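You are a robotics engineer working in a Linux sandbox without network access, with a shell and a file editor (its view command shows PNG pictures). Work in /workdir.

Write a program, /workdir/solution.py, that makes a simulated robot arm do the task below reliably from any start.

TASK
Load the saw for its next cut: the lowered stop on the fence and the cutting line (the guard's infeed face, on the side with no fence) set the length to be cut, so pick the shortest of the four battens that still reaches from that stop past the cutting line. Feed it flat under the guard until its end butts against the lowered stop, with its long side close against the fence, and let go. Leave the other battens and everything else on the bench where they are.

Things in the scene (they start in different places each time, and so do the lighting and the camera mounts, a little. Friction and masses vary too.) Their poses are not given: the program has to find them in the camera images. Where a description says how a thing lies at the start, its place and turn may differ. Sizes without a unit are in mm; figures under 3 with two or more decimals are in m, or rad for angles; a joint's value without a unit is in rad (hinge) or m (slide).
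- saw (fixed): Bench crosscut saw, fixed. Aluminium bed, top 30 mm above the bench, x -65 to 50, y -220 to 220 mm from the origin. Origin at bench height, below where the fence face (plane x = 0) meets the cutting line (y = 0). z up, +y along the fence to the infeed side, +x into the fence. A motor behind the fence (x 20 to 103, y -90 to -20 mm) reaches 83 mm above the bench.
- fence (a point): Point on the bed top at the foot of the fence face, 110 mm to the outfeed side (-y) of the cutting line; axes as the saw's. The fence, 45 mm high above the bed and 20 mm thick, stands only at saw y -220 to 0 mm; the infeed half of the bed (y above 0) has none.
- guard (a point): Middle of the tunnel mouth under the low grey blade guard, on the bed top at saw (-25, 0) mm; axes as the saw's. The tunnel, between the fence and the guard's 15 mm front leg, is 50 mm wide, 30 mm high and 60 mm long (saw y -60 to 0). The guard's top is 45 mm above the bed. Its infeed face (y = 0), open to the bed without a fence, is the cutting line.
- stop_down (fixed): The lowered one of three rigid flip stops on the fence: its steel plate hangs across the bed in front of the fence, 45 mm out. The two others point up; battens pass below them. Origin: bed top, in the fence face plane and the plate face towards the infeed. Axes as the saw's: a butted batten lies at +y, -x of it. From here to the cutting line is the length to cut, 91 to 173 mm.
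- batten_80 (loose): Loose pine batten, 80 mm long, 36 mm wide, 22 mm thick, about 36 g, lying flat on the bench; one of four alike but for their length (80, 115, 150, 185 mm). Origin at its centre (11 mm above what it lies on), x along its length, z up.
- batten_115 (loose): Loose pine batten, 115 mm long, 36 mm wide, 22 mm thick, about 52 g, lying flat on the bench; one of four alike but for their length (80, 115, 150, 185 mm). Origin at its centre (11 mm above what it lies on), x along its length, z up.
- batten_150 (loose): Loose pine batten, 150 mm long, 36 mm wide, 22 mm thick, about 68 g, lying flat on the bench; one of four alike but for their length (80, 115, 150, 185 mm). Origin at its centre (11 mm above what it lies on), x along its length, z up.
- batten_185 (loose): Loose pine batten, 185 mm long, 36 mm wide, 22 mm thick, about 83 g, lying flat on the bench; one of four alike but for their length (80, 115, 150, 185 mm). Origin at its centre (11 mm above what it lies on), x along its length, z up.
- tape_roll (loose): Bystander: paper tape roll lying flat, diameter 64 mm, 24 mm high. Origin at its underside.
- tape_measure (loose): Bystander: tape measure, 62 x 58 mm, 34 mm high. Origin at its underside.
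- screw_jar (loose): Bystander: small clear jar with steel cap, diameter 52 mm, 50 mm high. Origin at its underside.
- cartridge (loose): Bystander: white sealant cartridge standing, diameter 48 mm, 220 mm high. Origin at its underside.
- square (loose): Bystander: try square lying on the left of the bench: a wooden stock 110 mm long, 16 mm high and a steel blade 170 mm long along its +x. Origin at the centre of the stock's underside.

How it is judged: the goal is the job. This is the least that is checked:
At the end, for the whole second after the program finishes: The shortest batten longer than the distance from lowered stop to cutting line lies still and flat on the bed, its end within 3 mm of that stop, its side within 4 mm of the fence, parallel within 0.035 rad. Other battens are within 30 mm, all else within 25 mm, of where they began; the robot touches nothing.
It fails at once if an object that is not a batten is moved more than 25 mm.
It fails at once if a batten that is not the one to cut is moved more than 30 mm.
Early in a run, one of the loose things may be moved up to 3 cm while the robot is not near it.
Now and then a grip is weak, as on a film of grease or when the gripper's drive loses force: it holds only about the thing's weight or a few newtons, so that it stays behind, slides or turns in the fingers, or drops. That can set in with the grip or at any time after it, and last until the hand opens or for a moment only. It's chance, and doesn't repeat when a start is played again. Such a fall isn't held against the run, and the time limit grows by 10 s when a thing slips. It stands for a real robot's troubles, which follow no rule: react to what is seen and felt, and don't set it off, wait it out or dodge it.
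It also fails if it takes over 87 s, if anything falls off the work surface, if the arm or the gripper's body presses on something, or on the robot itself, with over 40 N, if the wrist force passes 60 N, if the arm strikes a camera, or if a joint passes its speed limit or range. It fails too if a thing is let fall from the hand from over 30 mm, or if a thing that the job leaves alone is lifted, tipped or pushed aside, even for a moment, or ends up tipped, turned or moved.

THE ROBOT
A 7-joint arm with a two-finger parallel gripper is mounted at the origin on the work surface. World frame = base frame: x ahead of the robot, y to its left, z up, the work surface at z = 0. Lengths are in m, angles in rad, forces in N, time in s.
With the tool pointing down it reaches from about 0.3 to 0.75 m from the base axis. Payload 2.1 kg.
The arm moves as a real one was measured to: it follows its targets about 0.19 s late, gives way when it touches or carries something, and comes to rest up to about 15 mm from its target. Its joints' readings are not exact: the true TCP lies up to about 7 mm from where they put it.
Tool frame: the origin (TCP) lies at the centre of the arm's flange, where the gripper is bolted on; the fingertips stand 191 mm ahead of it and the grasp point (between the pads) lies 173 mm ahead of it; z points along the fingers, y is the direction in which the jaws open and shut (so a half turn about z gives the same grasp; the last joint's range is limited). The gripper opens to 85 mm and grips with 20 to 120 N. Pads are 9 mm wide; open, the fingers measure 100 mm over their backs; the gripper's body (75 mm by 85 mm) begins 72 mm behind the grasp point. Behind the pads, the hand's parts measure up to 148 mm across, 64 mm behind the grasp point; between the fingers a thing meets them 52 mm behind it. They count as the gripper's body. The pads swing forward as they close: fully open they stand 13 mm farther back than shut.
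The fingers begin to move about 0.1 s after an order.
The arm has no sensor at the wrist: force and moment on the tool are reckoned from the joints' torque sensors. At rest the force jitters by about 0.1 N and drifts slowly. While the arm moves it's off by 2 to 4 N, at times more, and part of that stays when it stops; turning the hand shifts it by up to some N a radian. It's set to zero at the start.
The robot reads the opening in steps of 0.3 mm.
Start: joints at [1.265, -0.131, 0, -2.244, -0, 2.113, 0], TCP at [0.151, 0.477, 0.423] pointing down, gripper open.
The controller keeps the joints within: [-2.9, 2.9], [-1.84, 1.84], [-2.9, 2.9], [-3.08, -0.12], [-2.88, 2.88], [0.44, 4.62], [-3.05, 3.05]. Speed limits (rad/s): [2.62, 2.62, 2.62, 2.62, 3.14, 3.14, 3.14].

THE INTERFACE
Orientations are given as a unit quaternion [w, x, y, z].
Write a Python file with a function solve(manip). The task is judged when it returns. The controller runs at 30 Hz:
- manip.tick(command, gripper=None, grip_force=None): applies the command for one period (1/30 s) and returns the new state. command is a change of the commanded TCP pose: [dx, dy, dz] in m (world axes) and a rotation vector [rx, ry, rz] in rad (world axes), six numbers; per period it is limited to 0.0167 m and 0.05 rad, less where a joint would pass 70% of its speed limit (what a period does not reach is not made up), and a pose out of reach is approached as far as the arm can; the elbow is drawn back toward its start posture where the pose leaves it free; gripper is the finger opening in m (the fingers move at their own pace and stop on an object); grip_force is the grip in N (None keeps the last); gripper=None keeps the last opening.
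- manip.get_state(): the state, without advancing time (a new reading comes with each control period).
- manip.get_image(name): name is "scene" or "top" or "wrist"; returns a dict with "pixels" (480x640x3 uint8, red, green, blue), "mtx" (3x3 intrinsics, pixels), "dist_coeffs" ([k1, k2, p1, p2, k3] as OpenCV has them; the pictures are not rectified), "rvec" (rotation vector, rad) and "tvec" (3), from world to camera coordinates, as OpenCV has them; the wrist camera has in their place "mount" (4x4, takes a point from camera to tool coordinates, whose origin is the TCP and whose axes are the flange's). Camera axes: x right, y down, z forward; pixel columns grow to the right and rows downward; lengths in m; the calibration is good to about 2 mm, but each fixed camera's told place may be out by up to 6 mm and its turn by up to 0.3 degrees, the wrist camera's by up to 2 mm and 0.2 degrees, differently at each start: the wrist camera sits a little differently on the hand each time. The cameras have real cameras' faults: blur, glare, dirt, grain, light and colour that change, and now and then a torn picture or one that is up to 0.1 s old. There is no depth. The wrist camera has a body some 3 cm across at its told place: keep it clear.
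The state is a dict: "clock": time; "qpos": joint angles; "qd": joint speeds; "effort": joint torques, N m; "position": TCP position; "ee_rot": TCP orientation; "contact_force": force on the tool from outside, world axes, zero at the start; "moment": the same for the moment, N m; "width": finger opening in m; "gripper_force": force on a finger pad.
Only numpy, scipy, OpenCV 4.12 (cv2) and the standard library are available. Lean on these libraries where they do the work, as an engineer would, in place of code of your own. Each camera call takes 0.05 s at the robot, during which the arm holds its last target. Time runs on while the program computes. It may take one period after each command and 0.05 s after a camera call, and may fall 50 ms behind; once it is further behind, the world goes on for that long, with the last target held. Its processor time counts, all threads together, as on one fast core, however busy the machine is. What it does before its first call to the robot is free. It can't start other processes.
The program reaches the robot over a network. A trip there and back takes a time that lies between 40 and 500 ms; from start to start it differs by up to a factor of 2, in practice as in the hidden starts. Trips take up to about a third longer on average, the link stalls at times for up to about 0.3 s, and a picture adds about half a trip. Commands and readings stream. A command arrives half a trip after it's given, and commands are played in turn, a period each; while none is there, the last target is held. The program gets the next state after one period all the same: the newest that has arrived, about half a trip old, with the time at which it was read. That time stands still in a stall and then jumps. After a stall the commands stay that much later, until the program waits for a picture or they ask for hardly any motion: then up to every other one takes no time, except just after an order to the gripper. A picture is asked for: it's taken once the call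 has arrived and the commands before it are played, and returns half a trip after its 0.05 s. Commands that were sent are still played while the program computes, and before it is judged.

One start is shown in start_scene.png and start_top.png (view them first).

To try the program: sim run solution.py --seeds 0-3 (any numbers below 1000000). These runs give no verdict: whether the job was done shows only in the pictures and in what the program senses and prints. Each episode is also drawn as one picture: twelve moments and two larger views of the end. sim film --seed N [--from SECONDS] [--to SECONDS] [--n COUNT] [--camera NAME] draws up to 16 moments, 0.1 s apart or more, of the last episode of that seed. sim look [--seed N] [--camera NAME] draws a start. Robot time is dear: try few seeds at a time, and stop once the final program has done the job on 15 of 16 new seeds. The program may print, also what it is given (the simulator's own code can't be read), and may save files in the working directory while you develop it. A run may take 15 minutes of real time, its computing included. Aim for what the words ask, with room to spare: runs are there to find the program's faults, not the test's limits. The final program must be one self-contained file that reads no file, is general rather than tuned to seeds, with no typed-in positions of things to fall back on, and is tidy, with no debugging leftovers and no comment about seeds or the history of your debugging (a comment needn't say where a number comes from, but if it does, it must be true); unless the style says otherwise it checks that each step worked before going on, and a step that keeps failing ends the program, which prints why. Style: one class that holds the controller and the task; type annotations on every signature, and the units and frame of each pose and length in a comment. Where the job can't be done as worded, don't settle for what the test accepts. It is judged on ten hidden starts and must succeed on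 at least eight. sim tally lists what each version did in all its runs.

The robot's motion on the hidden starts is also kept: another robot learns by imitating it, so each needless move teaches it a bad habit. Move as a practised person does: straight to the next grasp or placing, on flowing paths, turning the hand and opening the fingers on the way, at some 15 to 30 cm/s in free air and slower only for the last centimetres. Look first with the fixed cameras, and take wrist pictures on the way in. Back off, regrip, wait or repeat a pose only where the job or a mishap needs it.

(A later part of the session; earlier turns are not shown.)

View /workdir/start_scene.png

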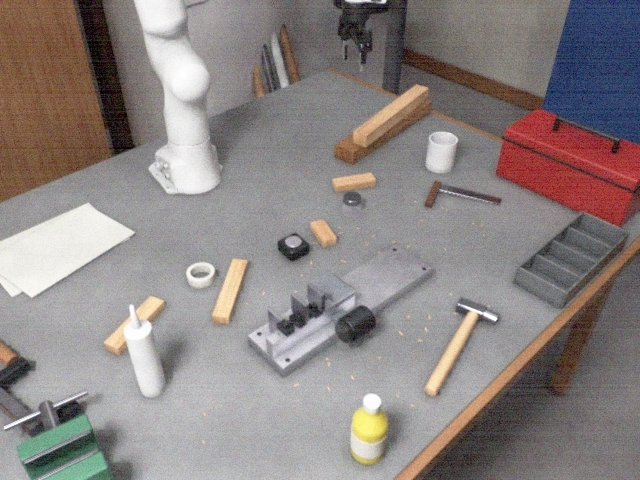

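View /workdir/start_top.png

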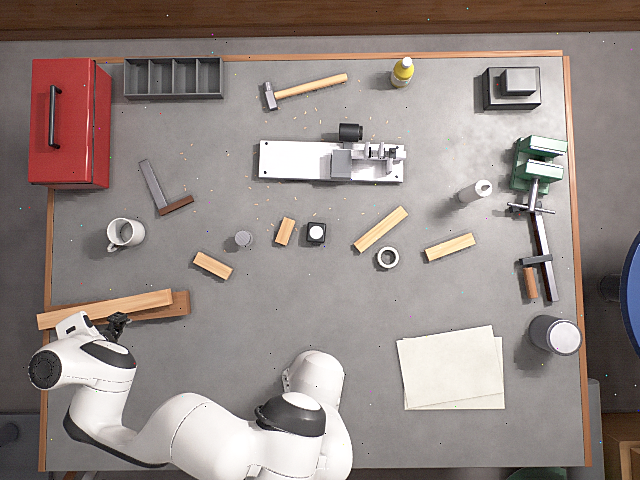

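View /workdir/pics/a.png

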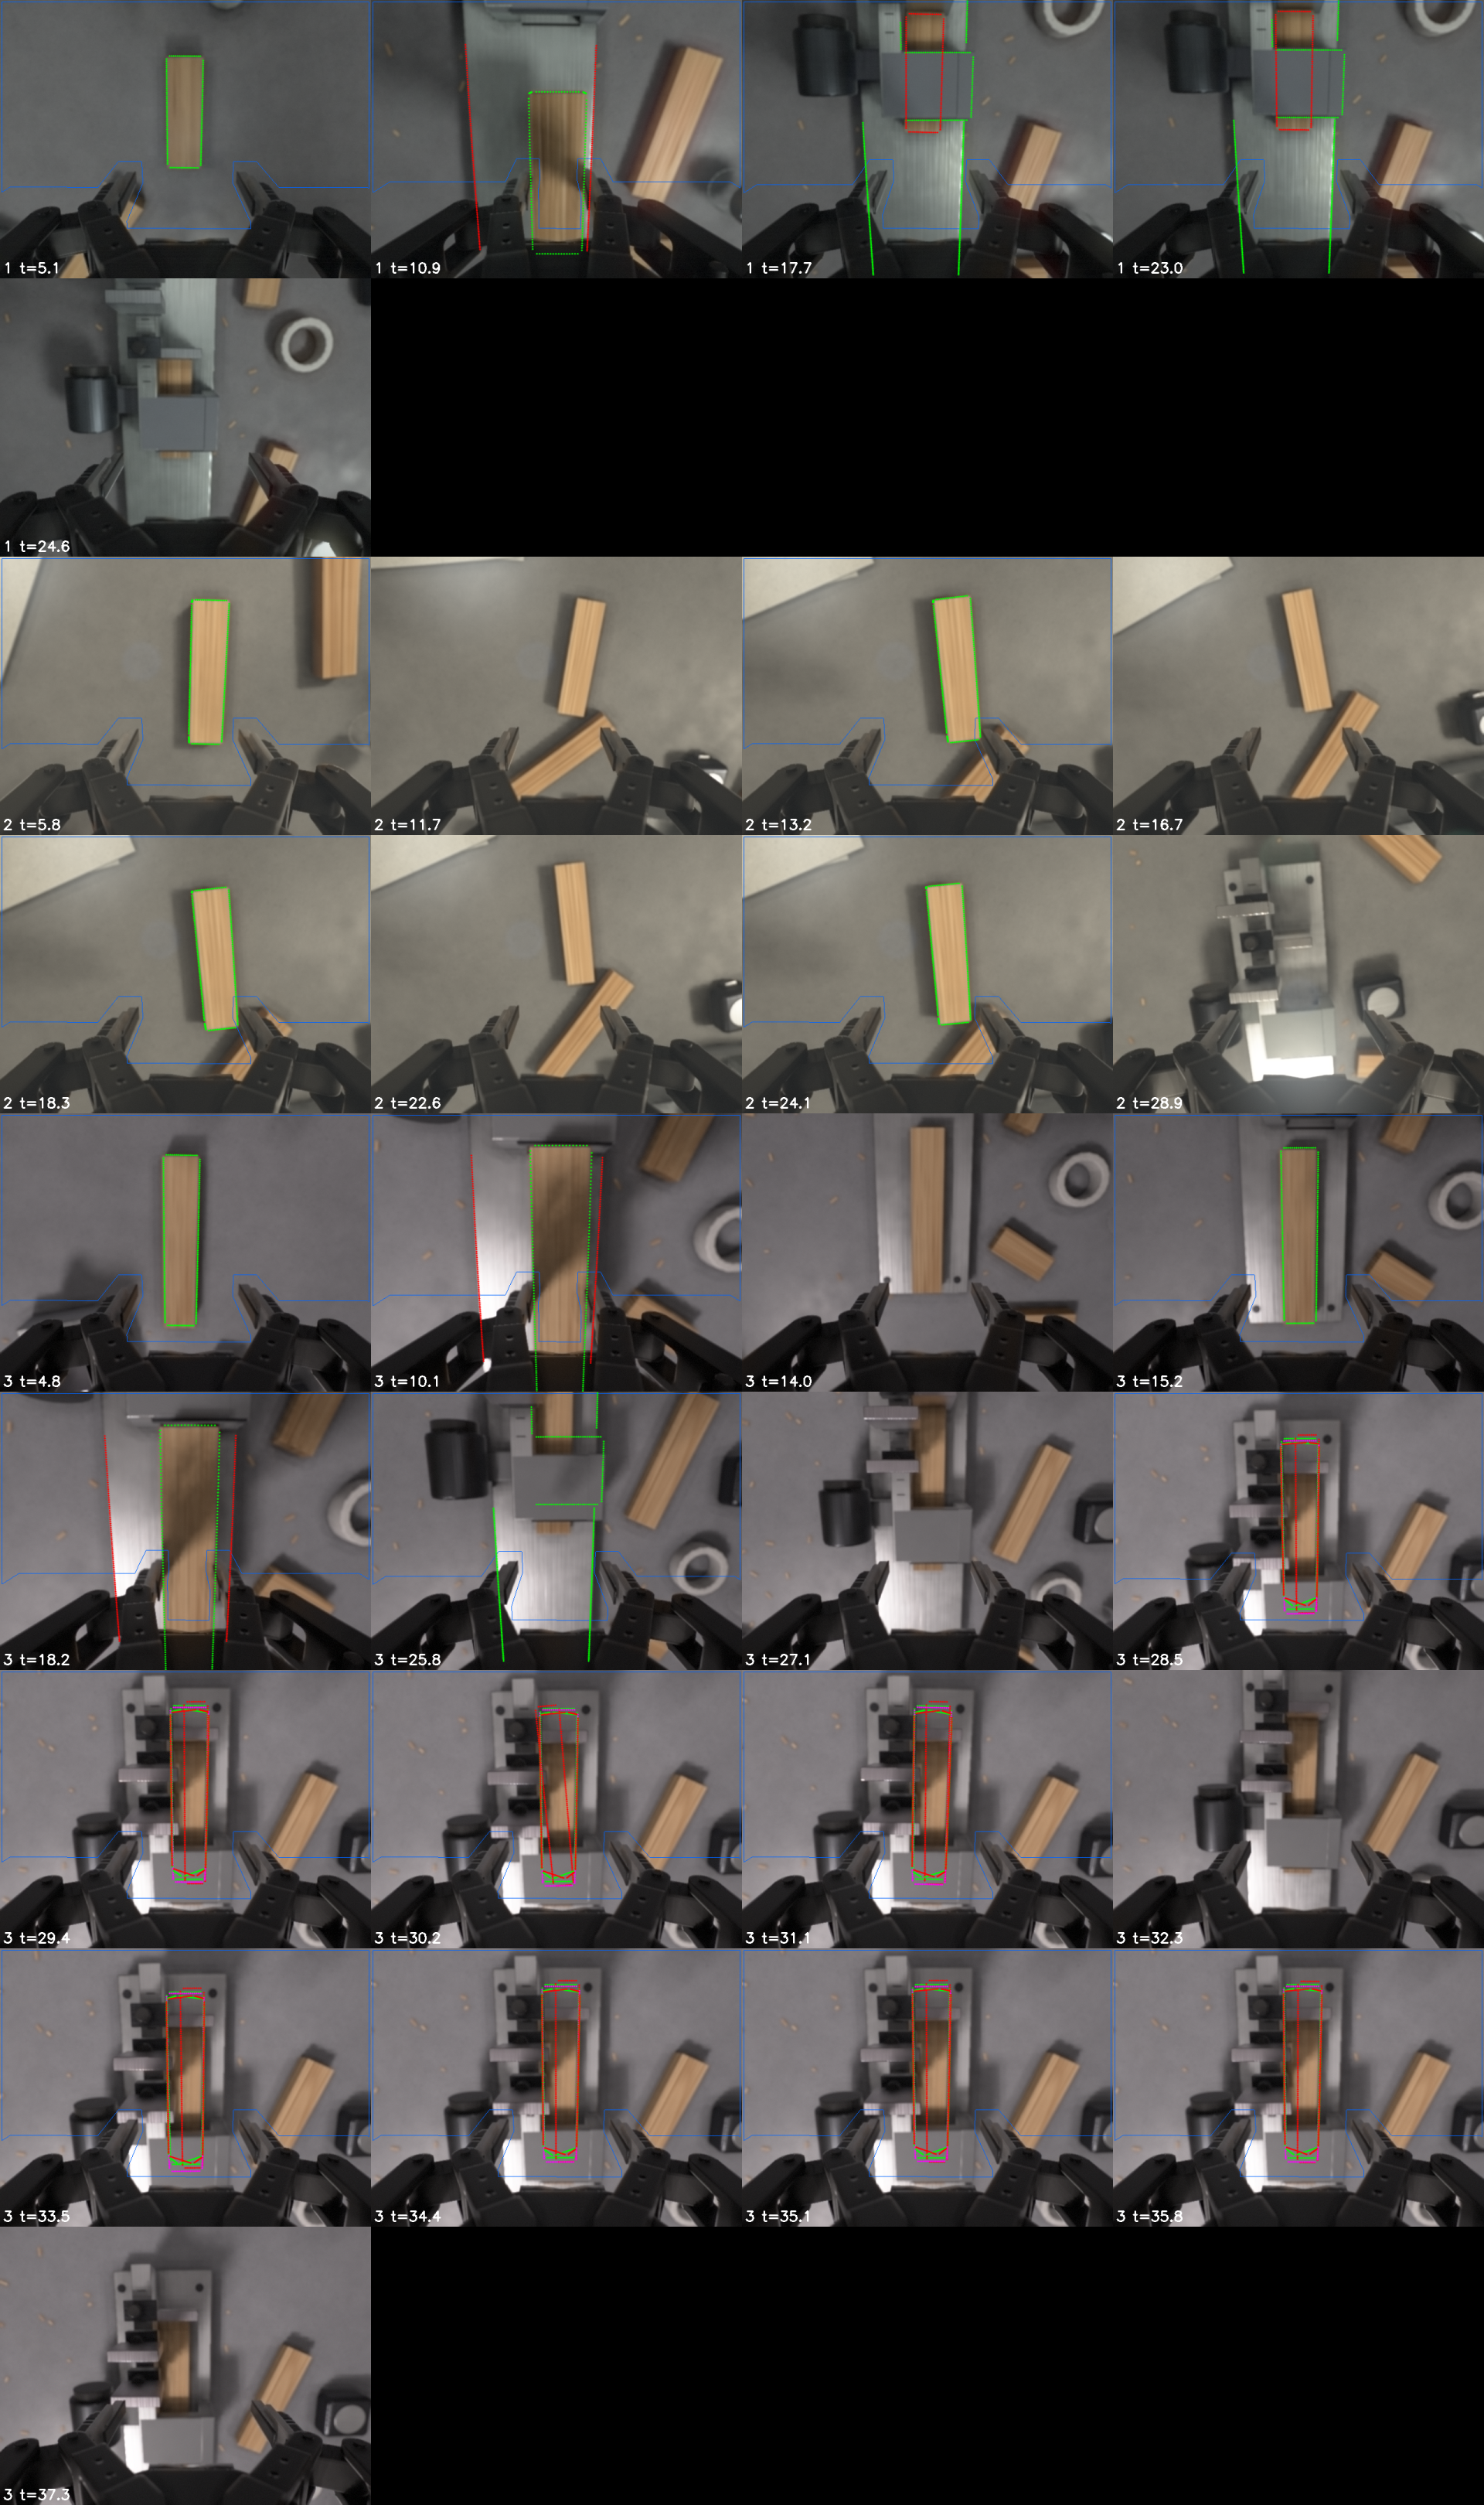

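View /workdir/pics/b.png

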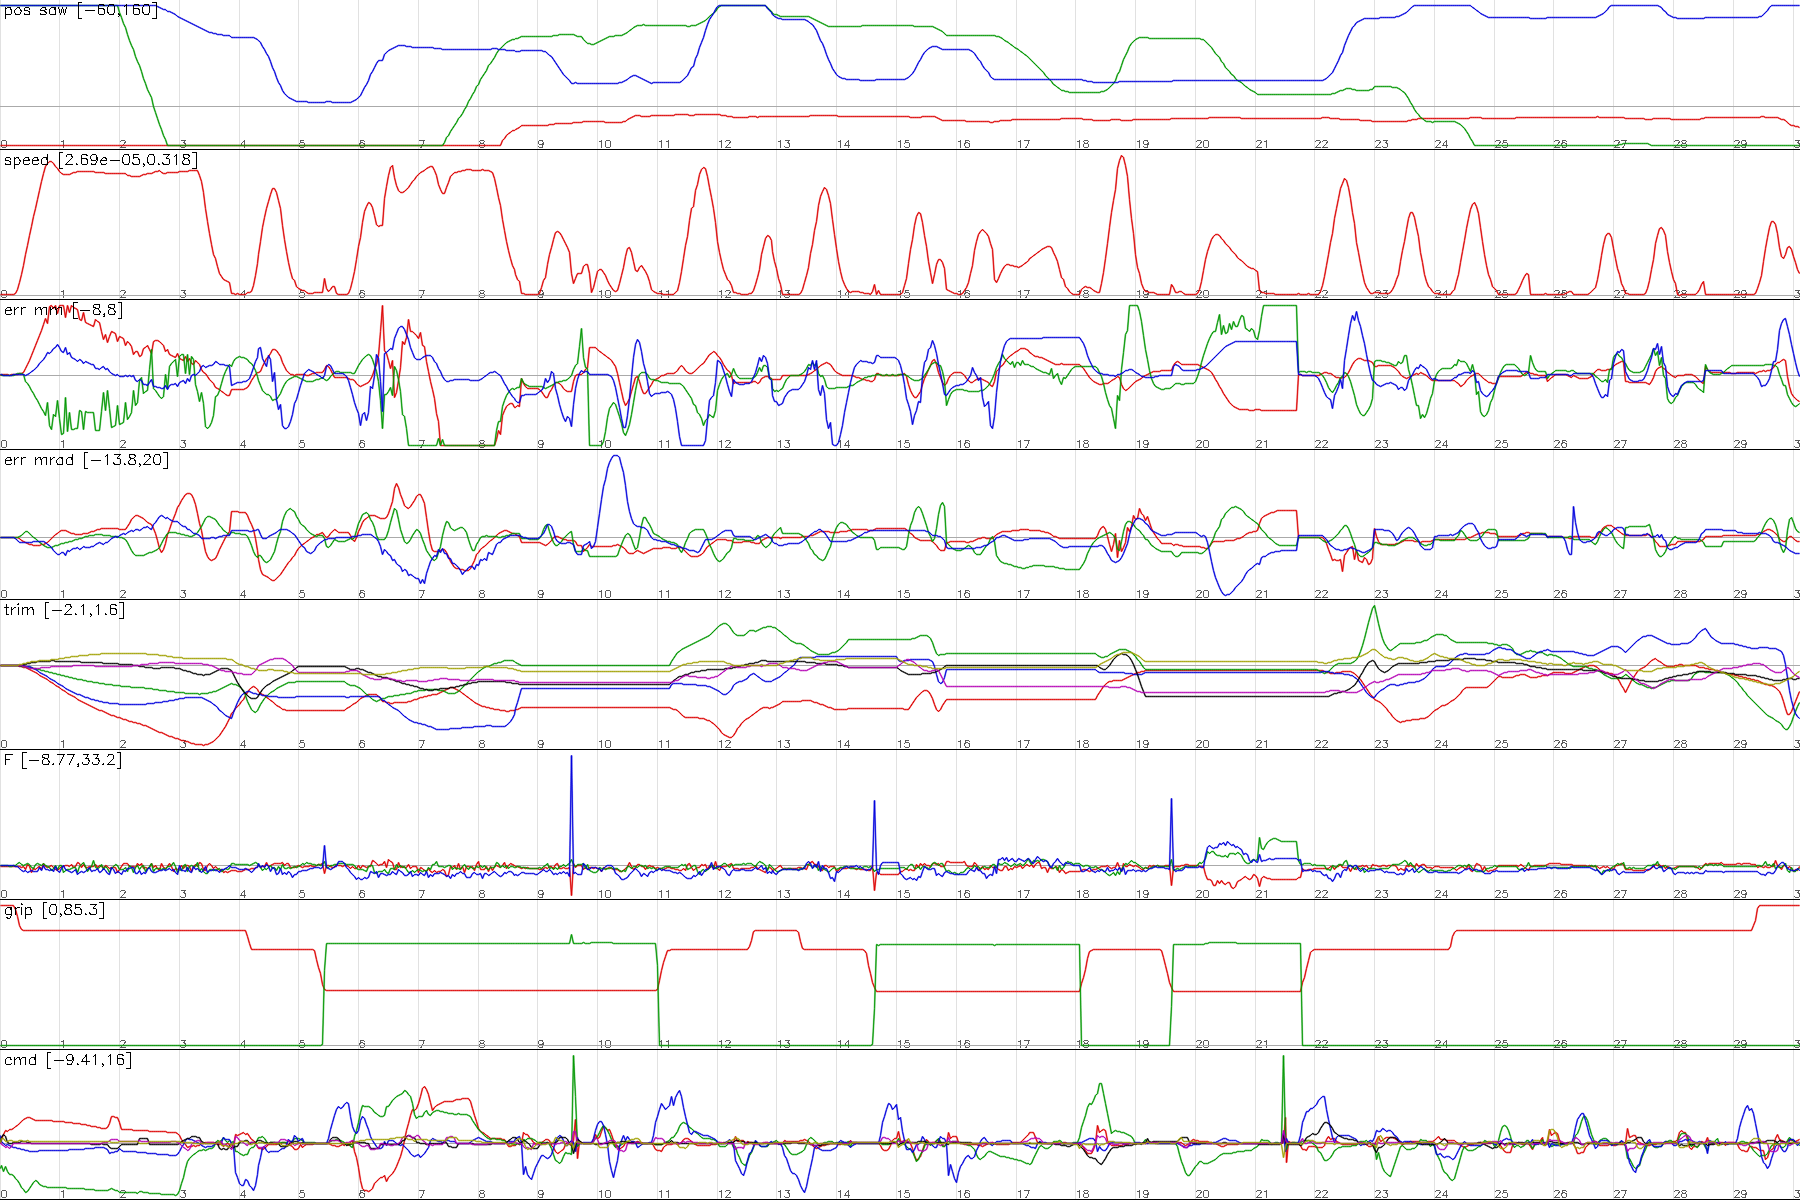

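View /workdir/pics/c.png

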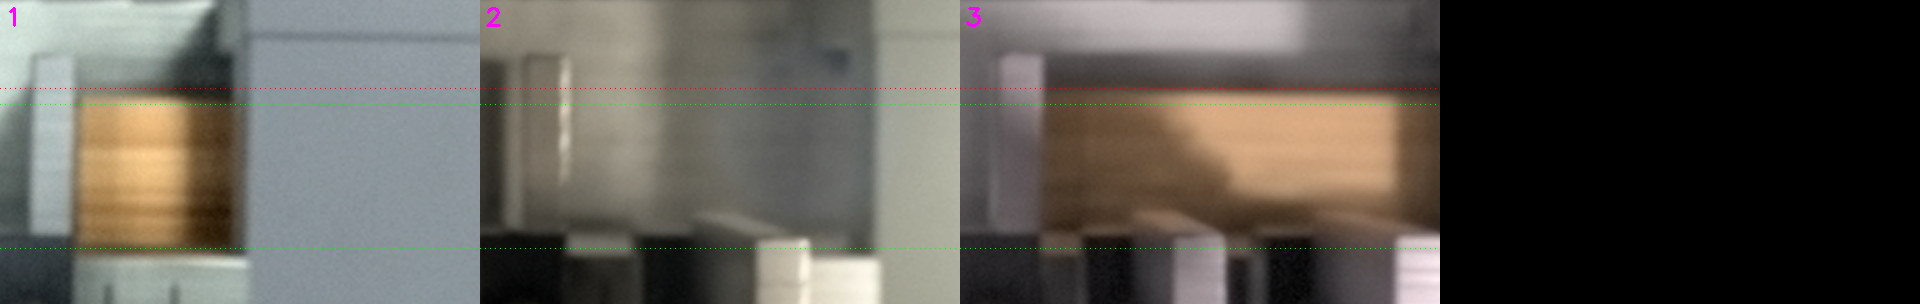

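```bash
cd /workdir; python3 dev/show.py 2; sim film --seed 3 --from 21.6 --to 25.4 --n 12 --camera wrist; python3 - <<'E'
import pickle,sys;from solution import *
np.set_printoptions(precision=1,suppress=True,linewidth=170)
d=pickle.load(open('data/r2.pkl','rb'));l=d['log']
for x in l[60:330:8]:print('%.1f'%x[2]['clock'],np.round(x[2]['qpos']*100),np.round(x[2]['qd']*100))
d=pickle.load(open('data/r3.pkl','rb'));l=d['log']
for x in l[::3]:
    if 20<x[2]['clock']<25.3:print('%.1f'%x[2]['clock'],(coordinates(relative(d['saw'],kinematics(x[2]['qpos'])[0]@HAND))-[0,0,0,np.pi/2,0,0])*1e3,x[2]['contact_force'],x[2]['moment']*10,round(x[2]['width']*1e3,1))
E
```

View /workdir/pics/b.png

```text
picture: /workdir/pics/part_0_3.png
2.9 [  72.  -62.  -22. -278.  -15.  217.   25.] [-54. -20. -21. -19. -20.   0.   0.]
3.2 [  58.  -66.  -28. -282.  -21.  217.   24.] [-53.  -9. -25.  -8. -20.  -0.  -9.]
3.4 [  44.  -67.  -35. -283.  -26.  217.   21.] [-51.  -0. -29.   0. -21.   5. -12.]
3.7 [  31.  -64.  -42. -282.  -31.  220.   18.] [-51.  24. -22.  12.  -9.  13. -11.]
4.0 [  18.  -56.  -47. -278.  -31.  224.   15.] [-50.  35. -18.  19.  -0.  19. -11.]
4.2 [   6.  -45.  -53. -271.  -30.  230.   13.] [-37.  44. -20.  26.  16.  20.  -9.]
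4.5 [  -4.  -32.  -57. -263.  -24.  235.   10.] [-34.  54. -14.  34.  32.  19. -11.]
4.8 [ -12.  -17.  -60. -253.  -13.  239.    7.] [-34.  61.  -7.  41.  47.  12. -12.]
5.0 [ -22.   -1.  -61. -242.   -0.  241.    4.] [-32.  50.   1.  37.  37.   4.  -7.]
5.3 [ -29.    7.  -58. -236.    5.  242.    4.] [-24.  11.  18.   9.   9.   1.   0.]
6.1 [ -40.    8.  -49. -235.    6.  242.    4.] [-1. -0.  1.  0.  0. -0. -0.]
6.3 [ -40.    8.  -48. -235.    6.  242.    5.] [-9.  0. 12. -2. -3.  4.  7.]
6.6 [ -43.   10.  -42. -241.    7.  251.    8.] [ -9.  21.  31. -33.  20.  54.  10.]
6.9 [ -47.   21.  -34. -245.   13.  264.    7.] [-25.  39.  26.   0.  22.  36. -22.]
7.1 [ -52.   25.  -29. -244.   15.  268.    5.] [-15.   4.  14.   2.  -0.   3.  -1.]
7.4 [ -54.   26.  -27. -244.   15.  268.    5.] [-2.  0.  2.  0.  0.  0. -0.]
7.7 [ -56.   25.  -26. -244.   15.  268.    5.] [-8.  1.  8. -0. -4. -0.  2.]
7.9 [ -58.   25.  -23. -244.   14.  268.    6.] [-8. -0.  8.  0. -5.  0.  3.]
8.2 [ -60.   25.  -22. -244.   12.  268.    7.] [ -4. -14.   3.  -0. -14. -18.  11.]
8.5 [ -61.   15.  -21. -244.    7.  258.   11.] [ -7. -48.   3.   0. -20. -43.  13.]
8.7 [ -63.    2.  -20. -251.    1.  252.    7.] [ -4. -64.   8. -59. -21.  -5. -50.]
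9.0 [ -64.  -17.  -18. -270.   -5.  252.   -8.] [ -0. -71.   5. -72. -21.   3. -59.]
9.3 [ -63.  -35.  -16. -287.   -9.  252.  -23.] [  5. -72.   6. -66. -15.  -0. -57.]
9.5 [ -56.  -54.  -20. -301.  -19.  247.  -31.] [  81.  -75.  -88.  -37. -113.  -35.   29.]
9.8 [ -17.  -77.  -66. -304.  -66.  228.   -9.] [ 164.  -95. -162.   -2. -150.  -92.   75.]
10.1 [  11.  -94.  -88. -306.  -84.  215.    1.] [ 32. -18. -21.  -6. -15.  -9.   5.]
10.3 [  13.  -96.  -91. -306.  -87.  213.    3.] [  0. -16.   1.   3.  -1. -26.   4.]
10.6 [  14. -103.  -89. -301.  -85.  203.    2.] [ 17.  -7.  -3.  48.   9. -40. -14.]
10.9 [  23.  -97.  -92. -284.  -80.  197.   -8.] [ 30.  46. -17.  72.  26.  -0. -34.]
11.7 [  13.  -74.  -82. -272.  -60.  208.  -27.] [-8. 18.  6. -0.  7. 12. -7.]
11.9 [  12.  -72.  -82. -272.  -59.  209.  -27.] [ 0.  2.  0.  0.  0.  0. -0.]
12.2 [   9.  -70.  -80. -273.  -58.  213.  -27.] [-34.  18.  17. -17.  15.  38.  10.]
12.5 [  -2.  -62.  -77. -282.  -55.  229.  -19.] [-37.  45.  -0. -36.   5.  67.  34.]
12.8 [  -7.  -54.  -75. -286.  -54.  237.  -14.] [-15.   8.  16.  -2.   5.   5.  11.]
20.1 [-19.5  39.6  42.5  -0.3  -2.9  -7. ] [-0.9 -0.4 -0.4] [-0.1  1.4  0.2] 32.8
20.2 [-19.3  30.9  42.5  -1.3  -2.2  -7.3] [-0.6 -1.5  2.2] [0.3 1.1 0. ] 32.8
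20.3 [-19.   25.5  42.5  -2.3  -1.9  -7.5] [-1.4 -0.6  0.1] [-0.   1.7  0.3] 32.8
20.4 [-18.9  23.2  42.5  -2.2  -1.9  -7.6] [-1.7  0.9  0.6] [1.2 1.8 0.6] 32.8
20.5 [-18.9  23.   42.5  -2.1  -1.9  -7.6] [-1.6  0.8  0.1] [-0.2  1.8  0.4] 32.8
20.6 [-19.1  23.   42.2  -2.1  -1.9  -6.9] [-1.4  0.1 -1.7] [-1.1  1.   0.6] 37.5
20.7 [-20.   23.   40.5  -2.1  -1.9  -3.8] [-1.6 -0.  -1. ] [-0.7  1.   0.6] 52.5
20.8 [-20.8  23.   39.   -2.1  -2.   -1.2] [-1.1 -0.5 -1.8] [-1.4  0.8  0.4] 58.1
20.9 [-21.1  23.2  38.4  -2.   -1.9  -0.1] [-0.6 -1.  -1.8] [-1.6  0.4  0.2] 58.1
21.0 [-21.   25.5  38.4  -3.1   8.6   0.3] [-0.3 -1.9 -1.8] [-2.4  0.3  0. ] 58.1
21.1 [-20.7  33.6  38.5  -6.1  37.2  -0.4] [-0.9 -2.5 -1.6] [-2.4  0.6  0.2] 58.1
21.2 [-20.1  50.5  39.   -7.3  74.4  -5.7] [ 1.1 -1.6 -1.5] [-1.2 -0.7 -0.4] 58.1
21.3 [-21.4  73.6  39.7  -5.7 114.6  -2.8] [ 0.6 -0.1 -0.6] [ 1.1 -0.3 -0.3] 58.1
21.4 [-21.2  94.8  40.3  -1.3 146.5  -1.7] [ 0.5  0.9 -1.4] [ 2.1 -0.4 -0.1] 58.1
21.5 [-20.5 106.2  40.3   1.7 167.3  -4.1] [ 0.2  1.  -1.8] [ 2.3 -0.1 -0.1] 58.1
21.6 [-20.  108.8  40.    1.3 180.5  -6.1] [-1.  -0.5 -1.7] [1.5 0.8 0.1] 58.1
21.7 [-19.6 108.2  39.9  -0.5 190.1  -8.1] [-0.8 -0.7 -1.6] [1.4 0.7 0.2] 58.1
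21.8 [-19.3 107.4  40.   -2.7 198.2  -9.9] [ 0.  -0.3 -0.7] [2.2 0.1 0. ] 58.1
21.9 [-19.2 107.2  40.2  -3.5 201.1 -10.8] [-0.1 -0.1 -0.6] [2.2 0.1 0. ] 58.1
22.0 [-19.2 107.1  40.2  -3.7 201.8 -11.2] [-0.1 -0.3 -0.9] [2.1 0.2 0. ] 48.4
22.1 [-19.1 107.3  40.2  -3.5 201.8 -11.2] [-5.8  1.8 20.2] [-5.1 15.6 -3.2] 34.7
22.2 [-18.2 107.8  41.4  -3.3 202.  -12.4] [-0.2 -0.9 -1.4] [2.5 0.  0.1] 32.8
22.3 [-18.4 107.7  40.8  -3.1 202.3 -11.3] [-0.1 -0.6 -1.2] [ 1.5  0.7 -0.3] 32.8
22.4 [-18.4 107.7  40.8  -3.1 202.3 -11.4] [ 0.2 -0.3 -0.5] [ 2.3 -0.1  0.1] 32.8
22.5 [-18.4 107.7  40.8  -3.1 202.3 -11.4] [ 0.2 -0.3 -0.4] [ 2.3 -0.1  0.1] 32.8
22.6 [-18.3 106.5  40.8  -3.2 202.7 -11. ] [-0.4  0.7 -0.5] [ 3.7  0.3 -0.1] 32.8
22.7 [-17.6  99.8  40.7  -2.6 203.1  -8.8] [-4.1  4.4  5.5] [ 7.6  9.  -4.5] 32.8
22.8 [-17.1  88.4  40.8  -6.4 201.9  -4.4] [-6.   4.3  5.1] [ 7.8 13.6 -6.1] 32.8
22.9 [-17.   77.1  40.8  -7.4 202.    0. ] [-5.4  3.1  6.6] [ 7.1 13.8 -6.6] 32.8
23.0 [-17.1  62.3  40.9  -6.6 202.2   4.7] [-5.6  3.   6.1] [ 7.1 15.1 -6.4] 32.8
23.1 [-17.3  51.4  41.   -4.3 202.2   7. ] [-6.6  3.6  6.1] [ 7.3 15.6 -5.5] 32.8
23.2 [-17.5  42.1  41.   -2.1 201.9   7.4] [-4.8  4.   5.7] [ 7.6 13.1 -4.4] 32.8
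23.3 [-17.6  35.6  41.   -0.5 201.3   6.5] [-3.6  2.   3.5] [ 5.5 10.5 -3.6] 32.8
23.4 [-17.7  27.8  41.    1.2 200.5   4.9] [-4.1  0.7  1.6] [ 4.1  9.3 -2.3] 32.8
23.5 [-17.7  21.9  41.    2.3 200.1   3.7] [-3.   1.6  1.4] [ 4.6  7.7 -1.9] 32.8
23.6 [-17.7  19.6  41.    3.6 196.9   2. ] [-3.7  5.1  1.3] [14.8  8.5 -2.9] 32.8
23.7 [-17.7  19.5  41.    4.  196.1   0.2] [-3.9  7.   1.8] [18.8  9.5 -3.5] 32.8
23.8 [-17.7  19.4  41.    4.3 195.6  -0.9] [-4.2  8.1  2. ] [21.8 10.  -3.8] 32.8
23.9 [-17.7  19.5  41.    4.4 195.1  -1.9] [-4.2  7.6  2.1] [20.6  9.6 -3.6] 32.8
24.0 [-17.6  19.5  41.    4.4 195.   -2.1] [-4.2  7.3  2.2] [19.7  9.6 -3.7] 32.8
24.1 [-17.6  19.5  41.    4.4 195.   -2.1] [-4.2  7.3  2.2] [19.7  9.5 -3.7] 32.8
24.2 [-17.6  19.5  41.    4.4 195.   -2.1] [-4.2  7.3  2.1] [19.7  9.6 -3.7] 32.8
24.3 [-17.7  19.8  40.9   5.  194.9  -1.9] [-0.8  0.3 -1.7] [2.1 0.3 0.4] 37.8
24.4 [-17.7  19.8  40.8   5.  194.9  -1.9] [-1.2  0.6 -1.5] [2.4 1.2 0.2] 51.4
24.5 [-17.7  19.8  40.8   5.  194.9  -1.9] [-0.8  0.4 -1.5] [2.2 0.6 0.2] 58.1
24.6 [-17.6  19.8  41.    4.9 194.9  -2.2] [-0.7  0.1 -1.8] [2.2 0.7 0.1] 58.1
24.7 [-17.4  19.7  44.4   3.8 195.3  -3.1] [-0.7 -1.  -2.7] [1.5 0.6 0.1] 58.1
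24.8 [-17.9  20.5  53.8   2.  194.   -2.4] [-0.1 -0.  -4.7] [1.4 0.3 0.1] 58.1
24.9 [-18.8  24.1  72.8   1.1 177.   -0.6] [-0.1  0.4 -2.2] [2.1 0.1 0.1] 58.1
25.0 [-19.9  27.5  96.    0.6 140.9   1.6] [-0.5  1.2 -1.1] [2.  0.3 0.1] 58.1
25.1 [-20.3  28.1 118.4  -0.2  95.7   0. ] [-1.7  0.   0.2] [0.5 1.2 0.6] 58.1
25.2 [-20.5  26.2 132.2  -1.9  59.2  -3.8] [-1.1 -0.3  0. ] [-0.2  0.6  0.4] 58.1
25.3 [-21.2  25.1 137.2  -2.9  36.6  -4.8] [ 0.2 -0.4 -1.2] [-0.9  0.1 -0.1] 58.1
```

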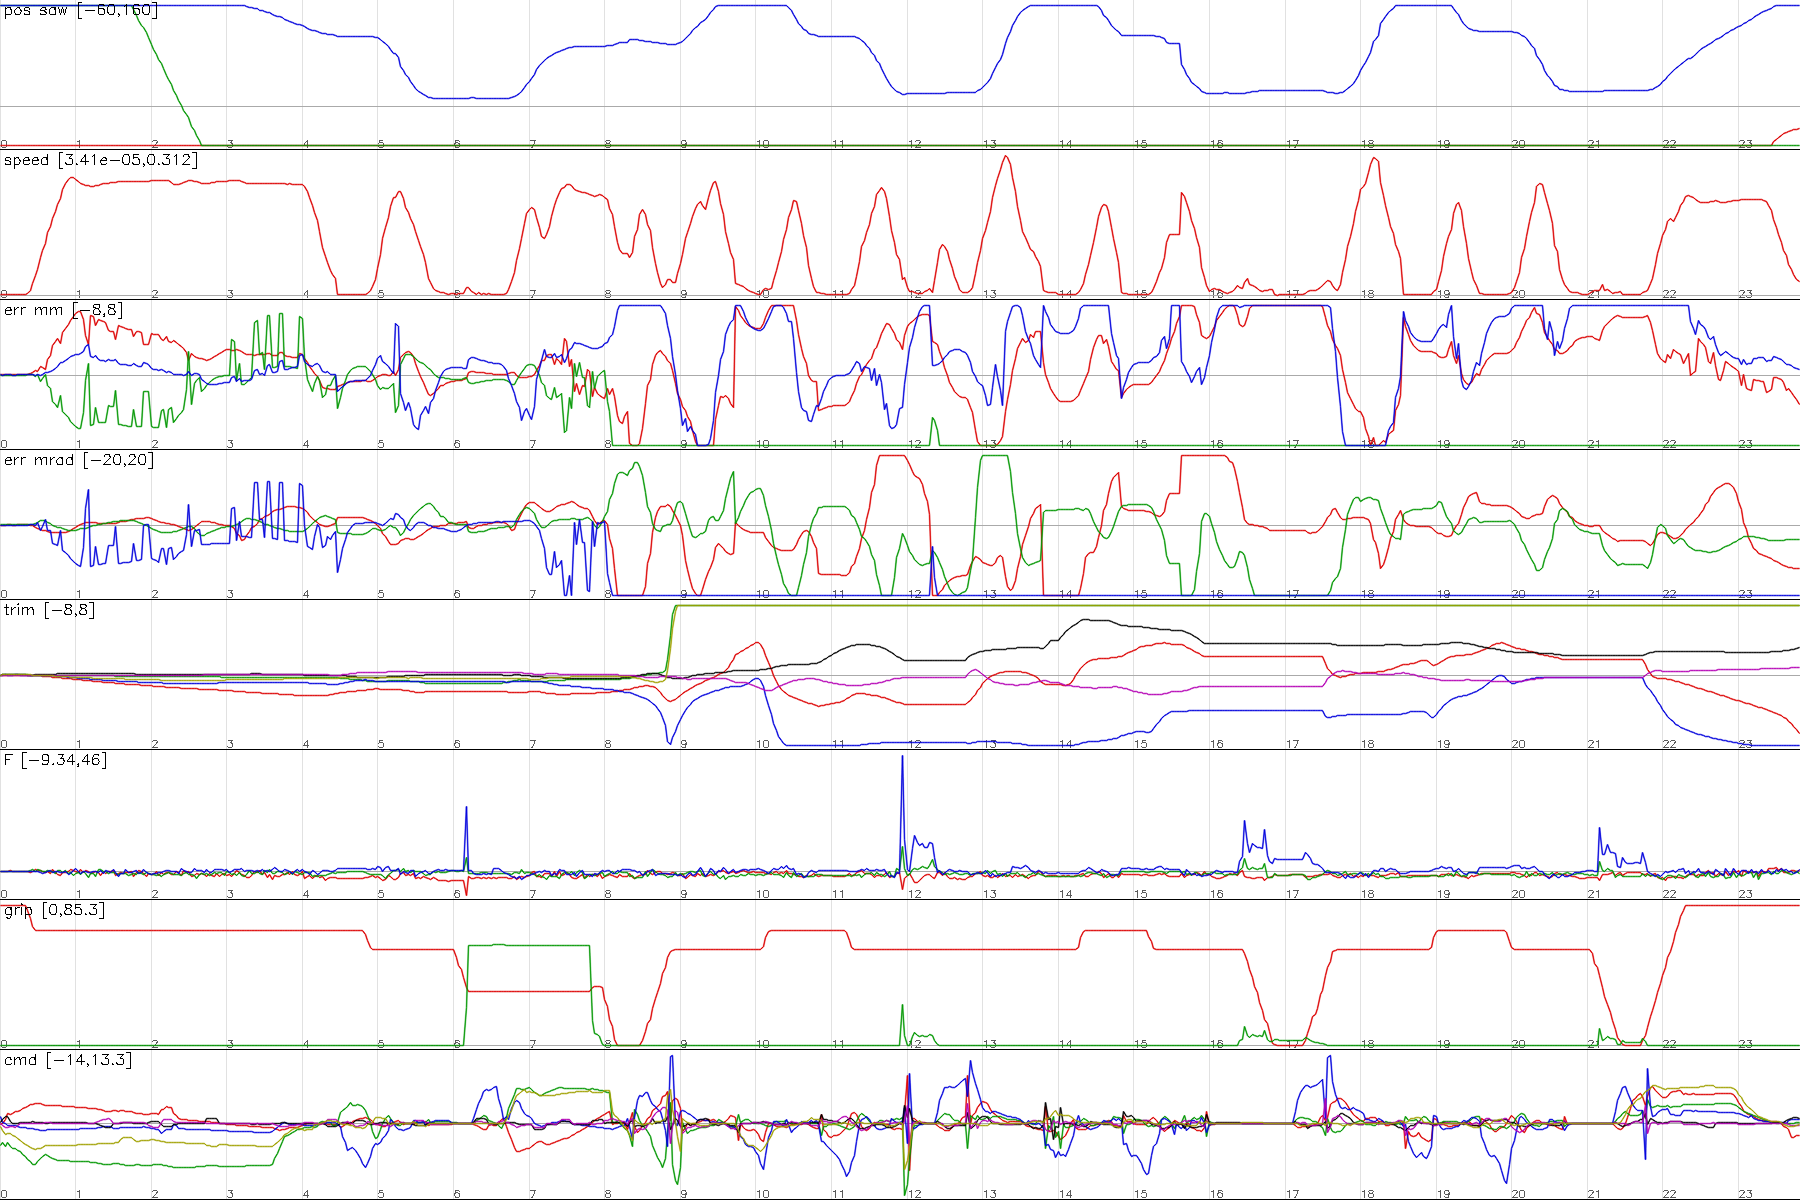

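View /workdir/pics/part_0_3.png

```bash
cd /workdir; cat > dev/reg.py <<'E'
import sys;sys.path.insert(0,'.')
from k import *
from solution import *
for s in sys.argv[1:]:
    d=pickle.load(open(f'data/r{s}.pkl','rb'));l=d['log'];t=np.array([x[2]['clock'] for x in l])
    i0=np.searchsorted(t,d['ims'][2][2]['clock']);print(s,d['delay'])
    print('ref',np.round([x[0][2,3]*1e3 for x in l[i0:i0+44:2]],1));print('act',np.round([(kinematics(x[2]['qpos'])[0]@HAND)[2,3]*1e3 for x in l[i0+d['delay']-2:i0+42+d['delay']:2]],1))
E
python3 dev/reg.py 1 2 3; python3 - <<'E'
import pickle,sys;from solution import *
np.set_printoptions(precision=1,suppress=True,linewidth=170)
for s,a,b in((3,24.1,24.4),(1,15.5,16.4)):
  d=pickle.load(open(f'data/r{s}.pkl','rb'));l=d['log']
  for x in l:
    if a<x[2]['clock']<b:print('%.2f'%x[2]['clock'],(coordinates(relative(d['saw'],kinematics(x[2]['qpos'])[0]@HAND))-[0,0,0,np.pi/2,0,0])*1e3,x[2]['contact_force'],x[2]['moment']*10,round(x[2]['width']*1e3,1),round(x[2]['gripper_force']))
E
```

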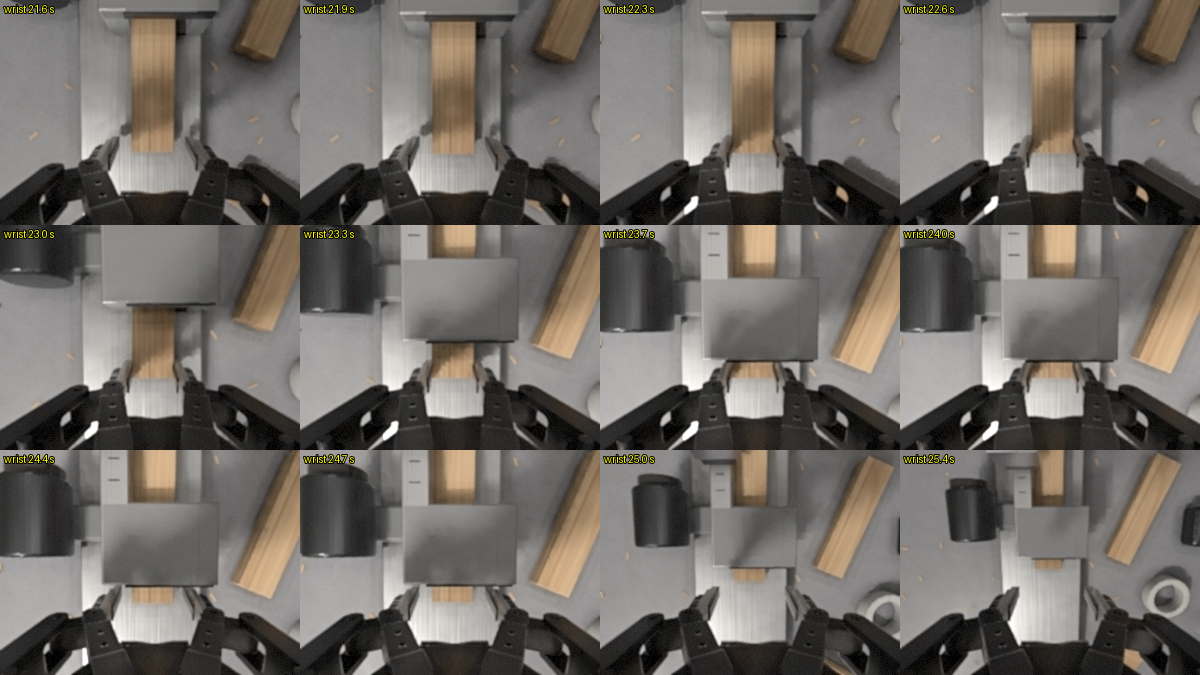

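```text
1 9
ref [111.  110.7 109.3 106.  100.3  92.2  81.6  69.   56.2  44.4  34.5  26.8  21.3  17.3  14.4  12.5  11.5  11.2  11.2  11.2  11.2  11.2]
act [109.4 109.4 109.4 108.6 105.6 100.   91.4  79.8  67.5  50.5  36.9  27.7  19.6  15.5  14.   12.4  11.9  11.3  10.4   9.4   9.   10.3]
2 12
ref [111.  110.7 109.5 106.4 101.2  93.8  83.9  72.3  60.4  49.1  38.9  30.3  24.   19.4  16.2  13.8  12.5  11.9  11.9  11.9  11.9  11.9]
act [110.4 110.3 110.  108.3 102.8  94.8  84.1  77.8  57.2  46.   33.3  24.1  19.9  15.   13.4  13.   12.8  12.7  12.7  12.8  12.7  13.7]
3 9
ref [111.  110.7 109.  105.1  98.5  89.3  77.4  63.5  49.5  37.6  28.3  21.4  16.4  12.8  10.3   8.6   7.9   7.8   7.8   7.8   7.8   7.8]
act [110.2 110.3 109.9 107.1 101.7  90.7  79.6  62.7  46.8  34.2  22.2  15.5  11.8  10.    9.1   8.7   8.5   8.2   7.9   7.6   7.7   9. ]
24.13 [-17.6  19.5  41.    4.4 195.   -2.1] [-4.2  7.3  2.1] [19.7  9.5 -3.6] 32.8 62
24.17 [-17.6  19.5  41.    4.4 195.   -2.1] [-4.1  7.3  2.1] [19.6  9.6 -3.7] 32.8 62
24.18 [-17.6  19.5  41.    4.4 195.   -2.1] [-4.2  7.3  2.1] [19.7  9.6 -3.7] 32.8 62
24.23 [-17.6  19.8  41.    4.9 194.9  -2.1] [-3.4  1.6  1.5] [ 3.4  7.  -2.5] 32.8 62
24.25 [-17.6  19.9  41.    5.  194.9  -2.1] [-3.5  0.5  1.8] [-0.7  6.7 -1.8] 32.8 62
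24.30 [-17.7  19.8  40.9   5.  194.9  -1.9] [-0.8  0.3 -1.7] [2.1 0.3 0.4] 37.8 0
24.32 [-17.7  19.8  40.8   5.  194.9  -1.9] [-1.4  0.7 -1.5] [2.4 1.2 0.3] 41.4 0
24.36 [-17.7  19.8  40.8   5.  194.9  -1.9] [-1.3  0.5 -1.3] [2.3 1.2 0.2] 46.4 0
24.39 [-17.7  19.8  40.8   5.  194.9  -1.9] [-1.2  0.6 -1.5] [2.4 1.2 0.2] 51.4 0
15.53 [-19.1   7.8  38.5  -1.4 198.5   2.7] [-1.8  4.   3.1] [ 5.2  7.7 -2.7] 33.1 62
15.53 [-19.1   7.8  38.5  -1.4 198.5   2.7] [-1.8  4.   3.1] [ 5.2  7.7 -2.7] 33.1 62
15.53 [-19.1   7.8  38.5  -1.4 198.5   2.7] [-1.8  4.   3.1] [ 5.2  7.7 -2.7] 33.1 62
15.63 [-19.1   6.5  38.5  -0.2 195.9   1.2] [-2.8  5.8  2.4] [11.7  9.  -3. ] 33.1 62
15.67 [-19.1   6.5  38.5  -0.  195.3   0.3] [-2.8  6.3  2.6] [12.5  9.2 -3.1] 33.1 62
15.70 [-19.1   6.5  38.4   0.1 194.7  -0.4] [-3.1  6.5  2.7] [13.3  9.6 -3. ] 33.1 62
15.73 [-19.1   6.5  38.4   0.3 194.3  -1. ] [-3.1  6.8  2.6] [13.3  9.5 -2.9] 33.1 62
15.77 [-19.1   6.5  38.4   0.3 194.   -1.4] [-3.   6.7  2.6] [12.5  9.2 -2.7] 33.1 63
15.80 [-19.1   6.5  38.4   0.3 193.8  -1.6] [-3.1  6.6  2.5] [12.3  9.3 -2.7] 33.1 62
15.82 [-19.1   6.5  38.4   0.3 193.8  -1.7] [-3.1  6.5  2.5] [11.8  9.2 -2.7] 33.1 62
15.86 [-19.1   6.5  38.4   0.3 193.8  -1.7] [-3.2  6.5  2.6] [11.8  9.4 -2.6] 33.1 62
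15.90 [-19.1   6.5  38.4   0.2 193.7  -1.7] [-3.   6.3  2.5] [11.1  8.9 -2.4] 33.1 62
15.93 [-19.1   6.5  38.4   0.2 193.7  -1.7] [-3.   6.2  2.5] [10.8  8.8 -2.3] 33.1 62
15.97 [-19.1   6.5  38.4   0.2 193.7  -1.7] [-3.1  6.4  2.5] [11.3  9.  -2.2] 33.1 62
16.00 [-19.1   6.5  38.4   0.2 193.7  -1.7] [-3.1  6.3  2.5] [11.4  8.9 -2.4] 33.1 62
16.02 [-19.1   6.5  38.4   0.2 193.7  -1.7] [-3.2  6.4  2.5] [11.3  9.  -2.3] 33.1 62
16.06 [-19.1   6.5  38.4   0.2 193.7  -1.7] [-3.1  6.3  2.5] [11.4  8.9 -2.3] 33.1 62
16.10 [-19.1   6.5  38.4   0.2 193.7  -1.7] [-3.1  6.3  2.5] [11.4  9.  -2.3] 33.1 62
16.13 [-19.1   6.5  38.4   0.2 193.7  -1.7] [-3.2  6.4  2.5] [11.4  9.  -2.3] 33.1 62
16.17 [-19.2   6.8  38.4   0.6 193.7  -1.7] [-1.5  2.9  2.3] [ 0.9  3.9 -1.3] 33.1 62
16.20 [-19.2   6.8  38.4   0.7 193.7  -1.7] [-0.9  2.5 -0.3] [ 2.6  2.2 -0.2] 34.7 30
16.23 [-19.2   6.7  38.4   0.5 193.8  -1.6] [ 0.3  2.7 -0.3] [ 3.5 -0.   0.3] 39.2 0
16.27 [-19.2   6.5  38.4   0.3 193.9  -1.6] [ 0.1  3.1 -0.1] [3.5 0.  0.6] 44.2 0
16.30 [-19.1   6.3  38.4  -0.  194.   -1.7] [ 0.2  3.  -0.3] [3.4 0.  0.3] 48.9 0
16.33 [-19.1   6.2  38.4  -0.3 194.1  -1.7] [ 0.4  2.8 -0.1] [3.2 0.  0.2] 53.9 0
16.37 [-19.1   6.   38.4  -0.5 194.2  -1.7] [ 0.3  2.4 -0.1] [3.1 0.1 0.2] 57.5 0
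```

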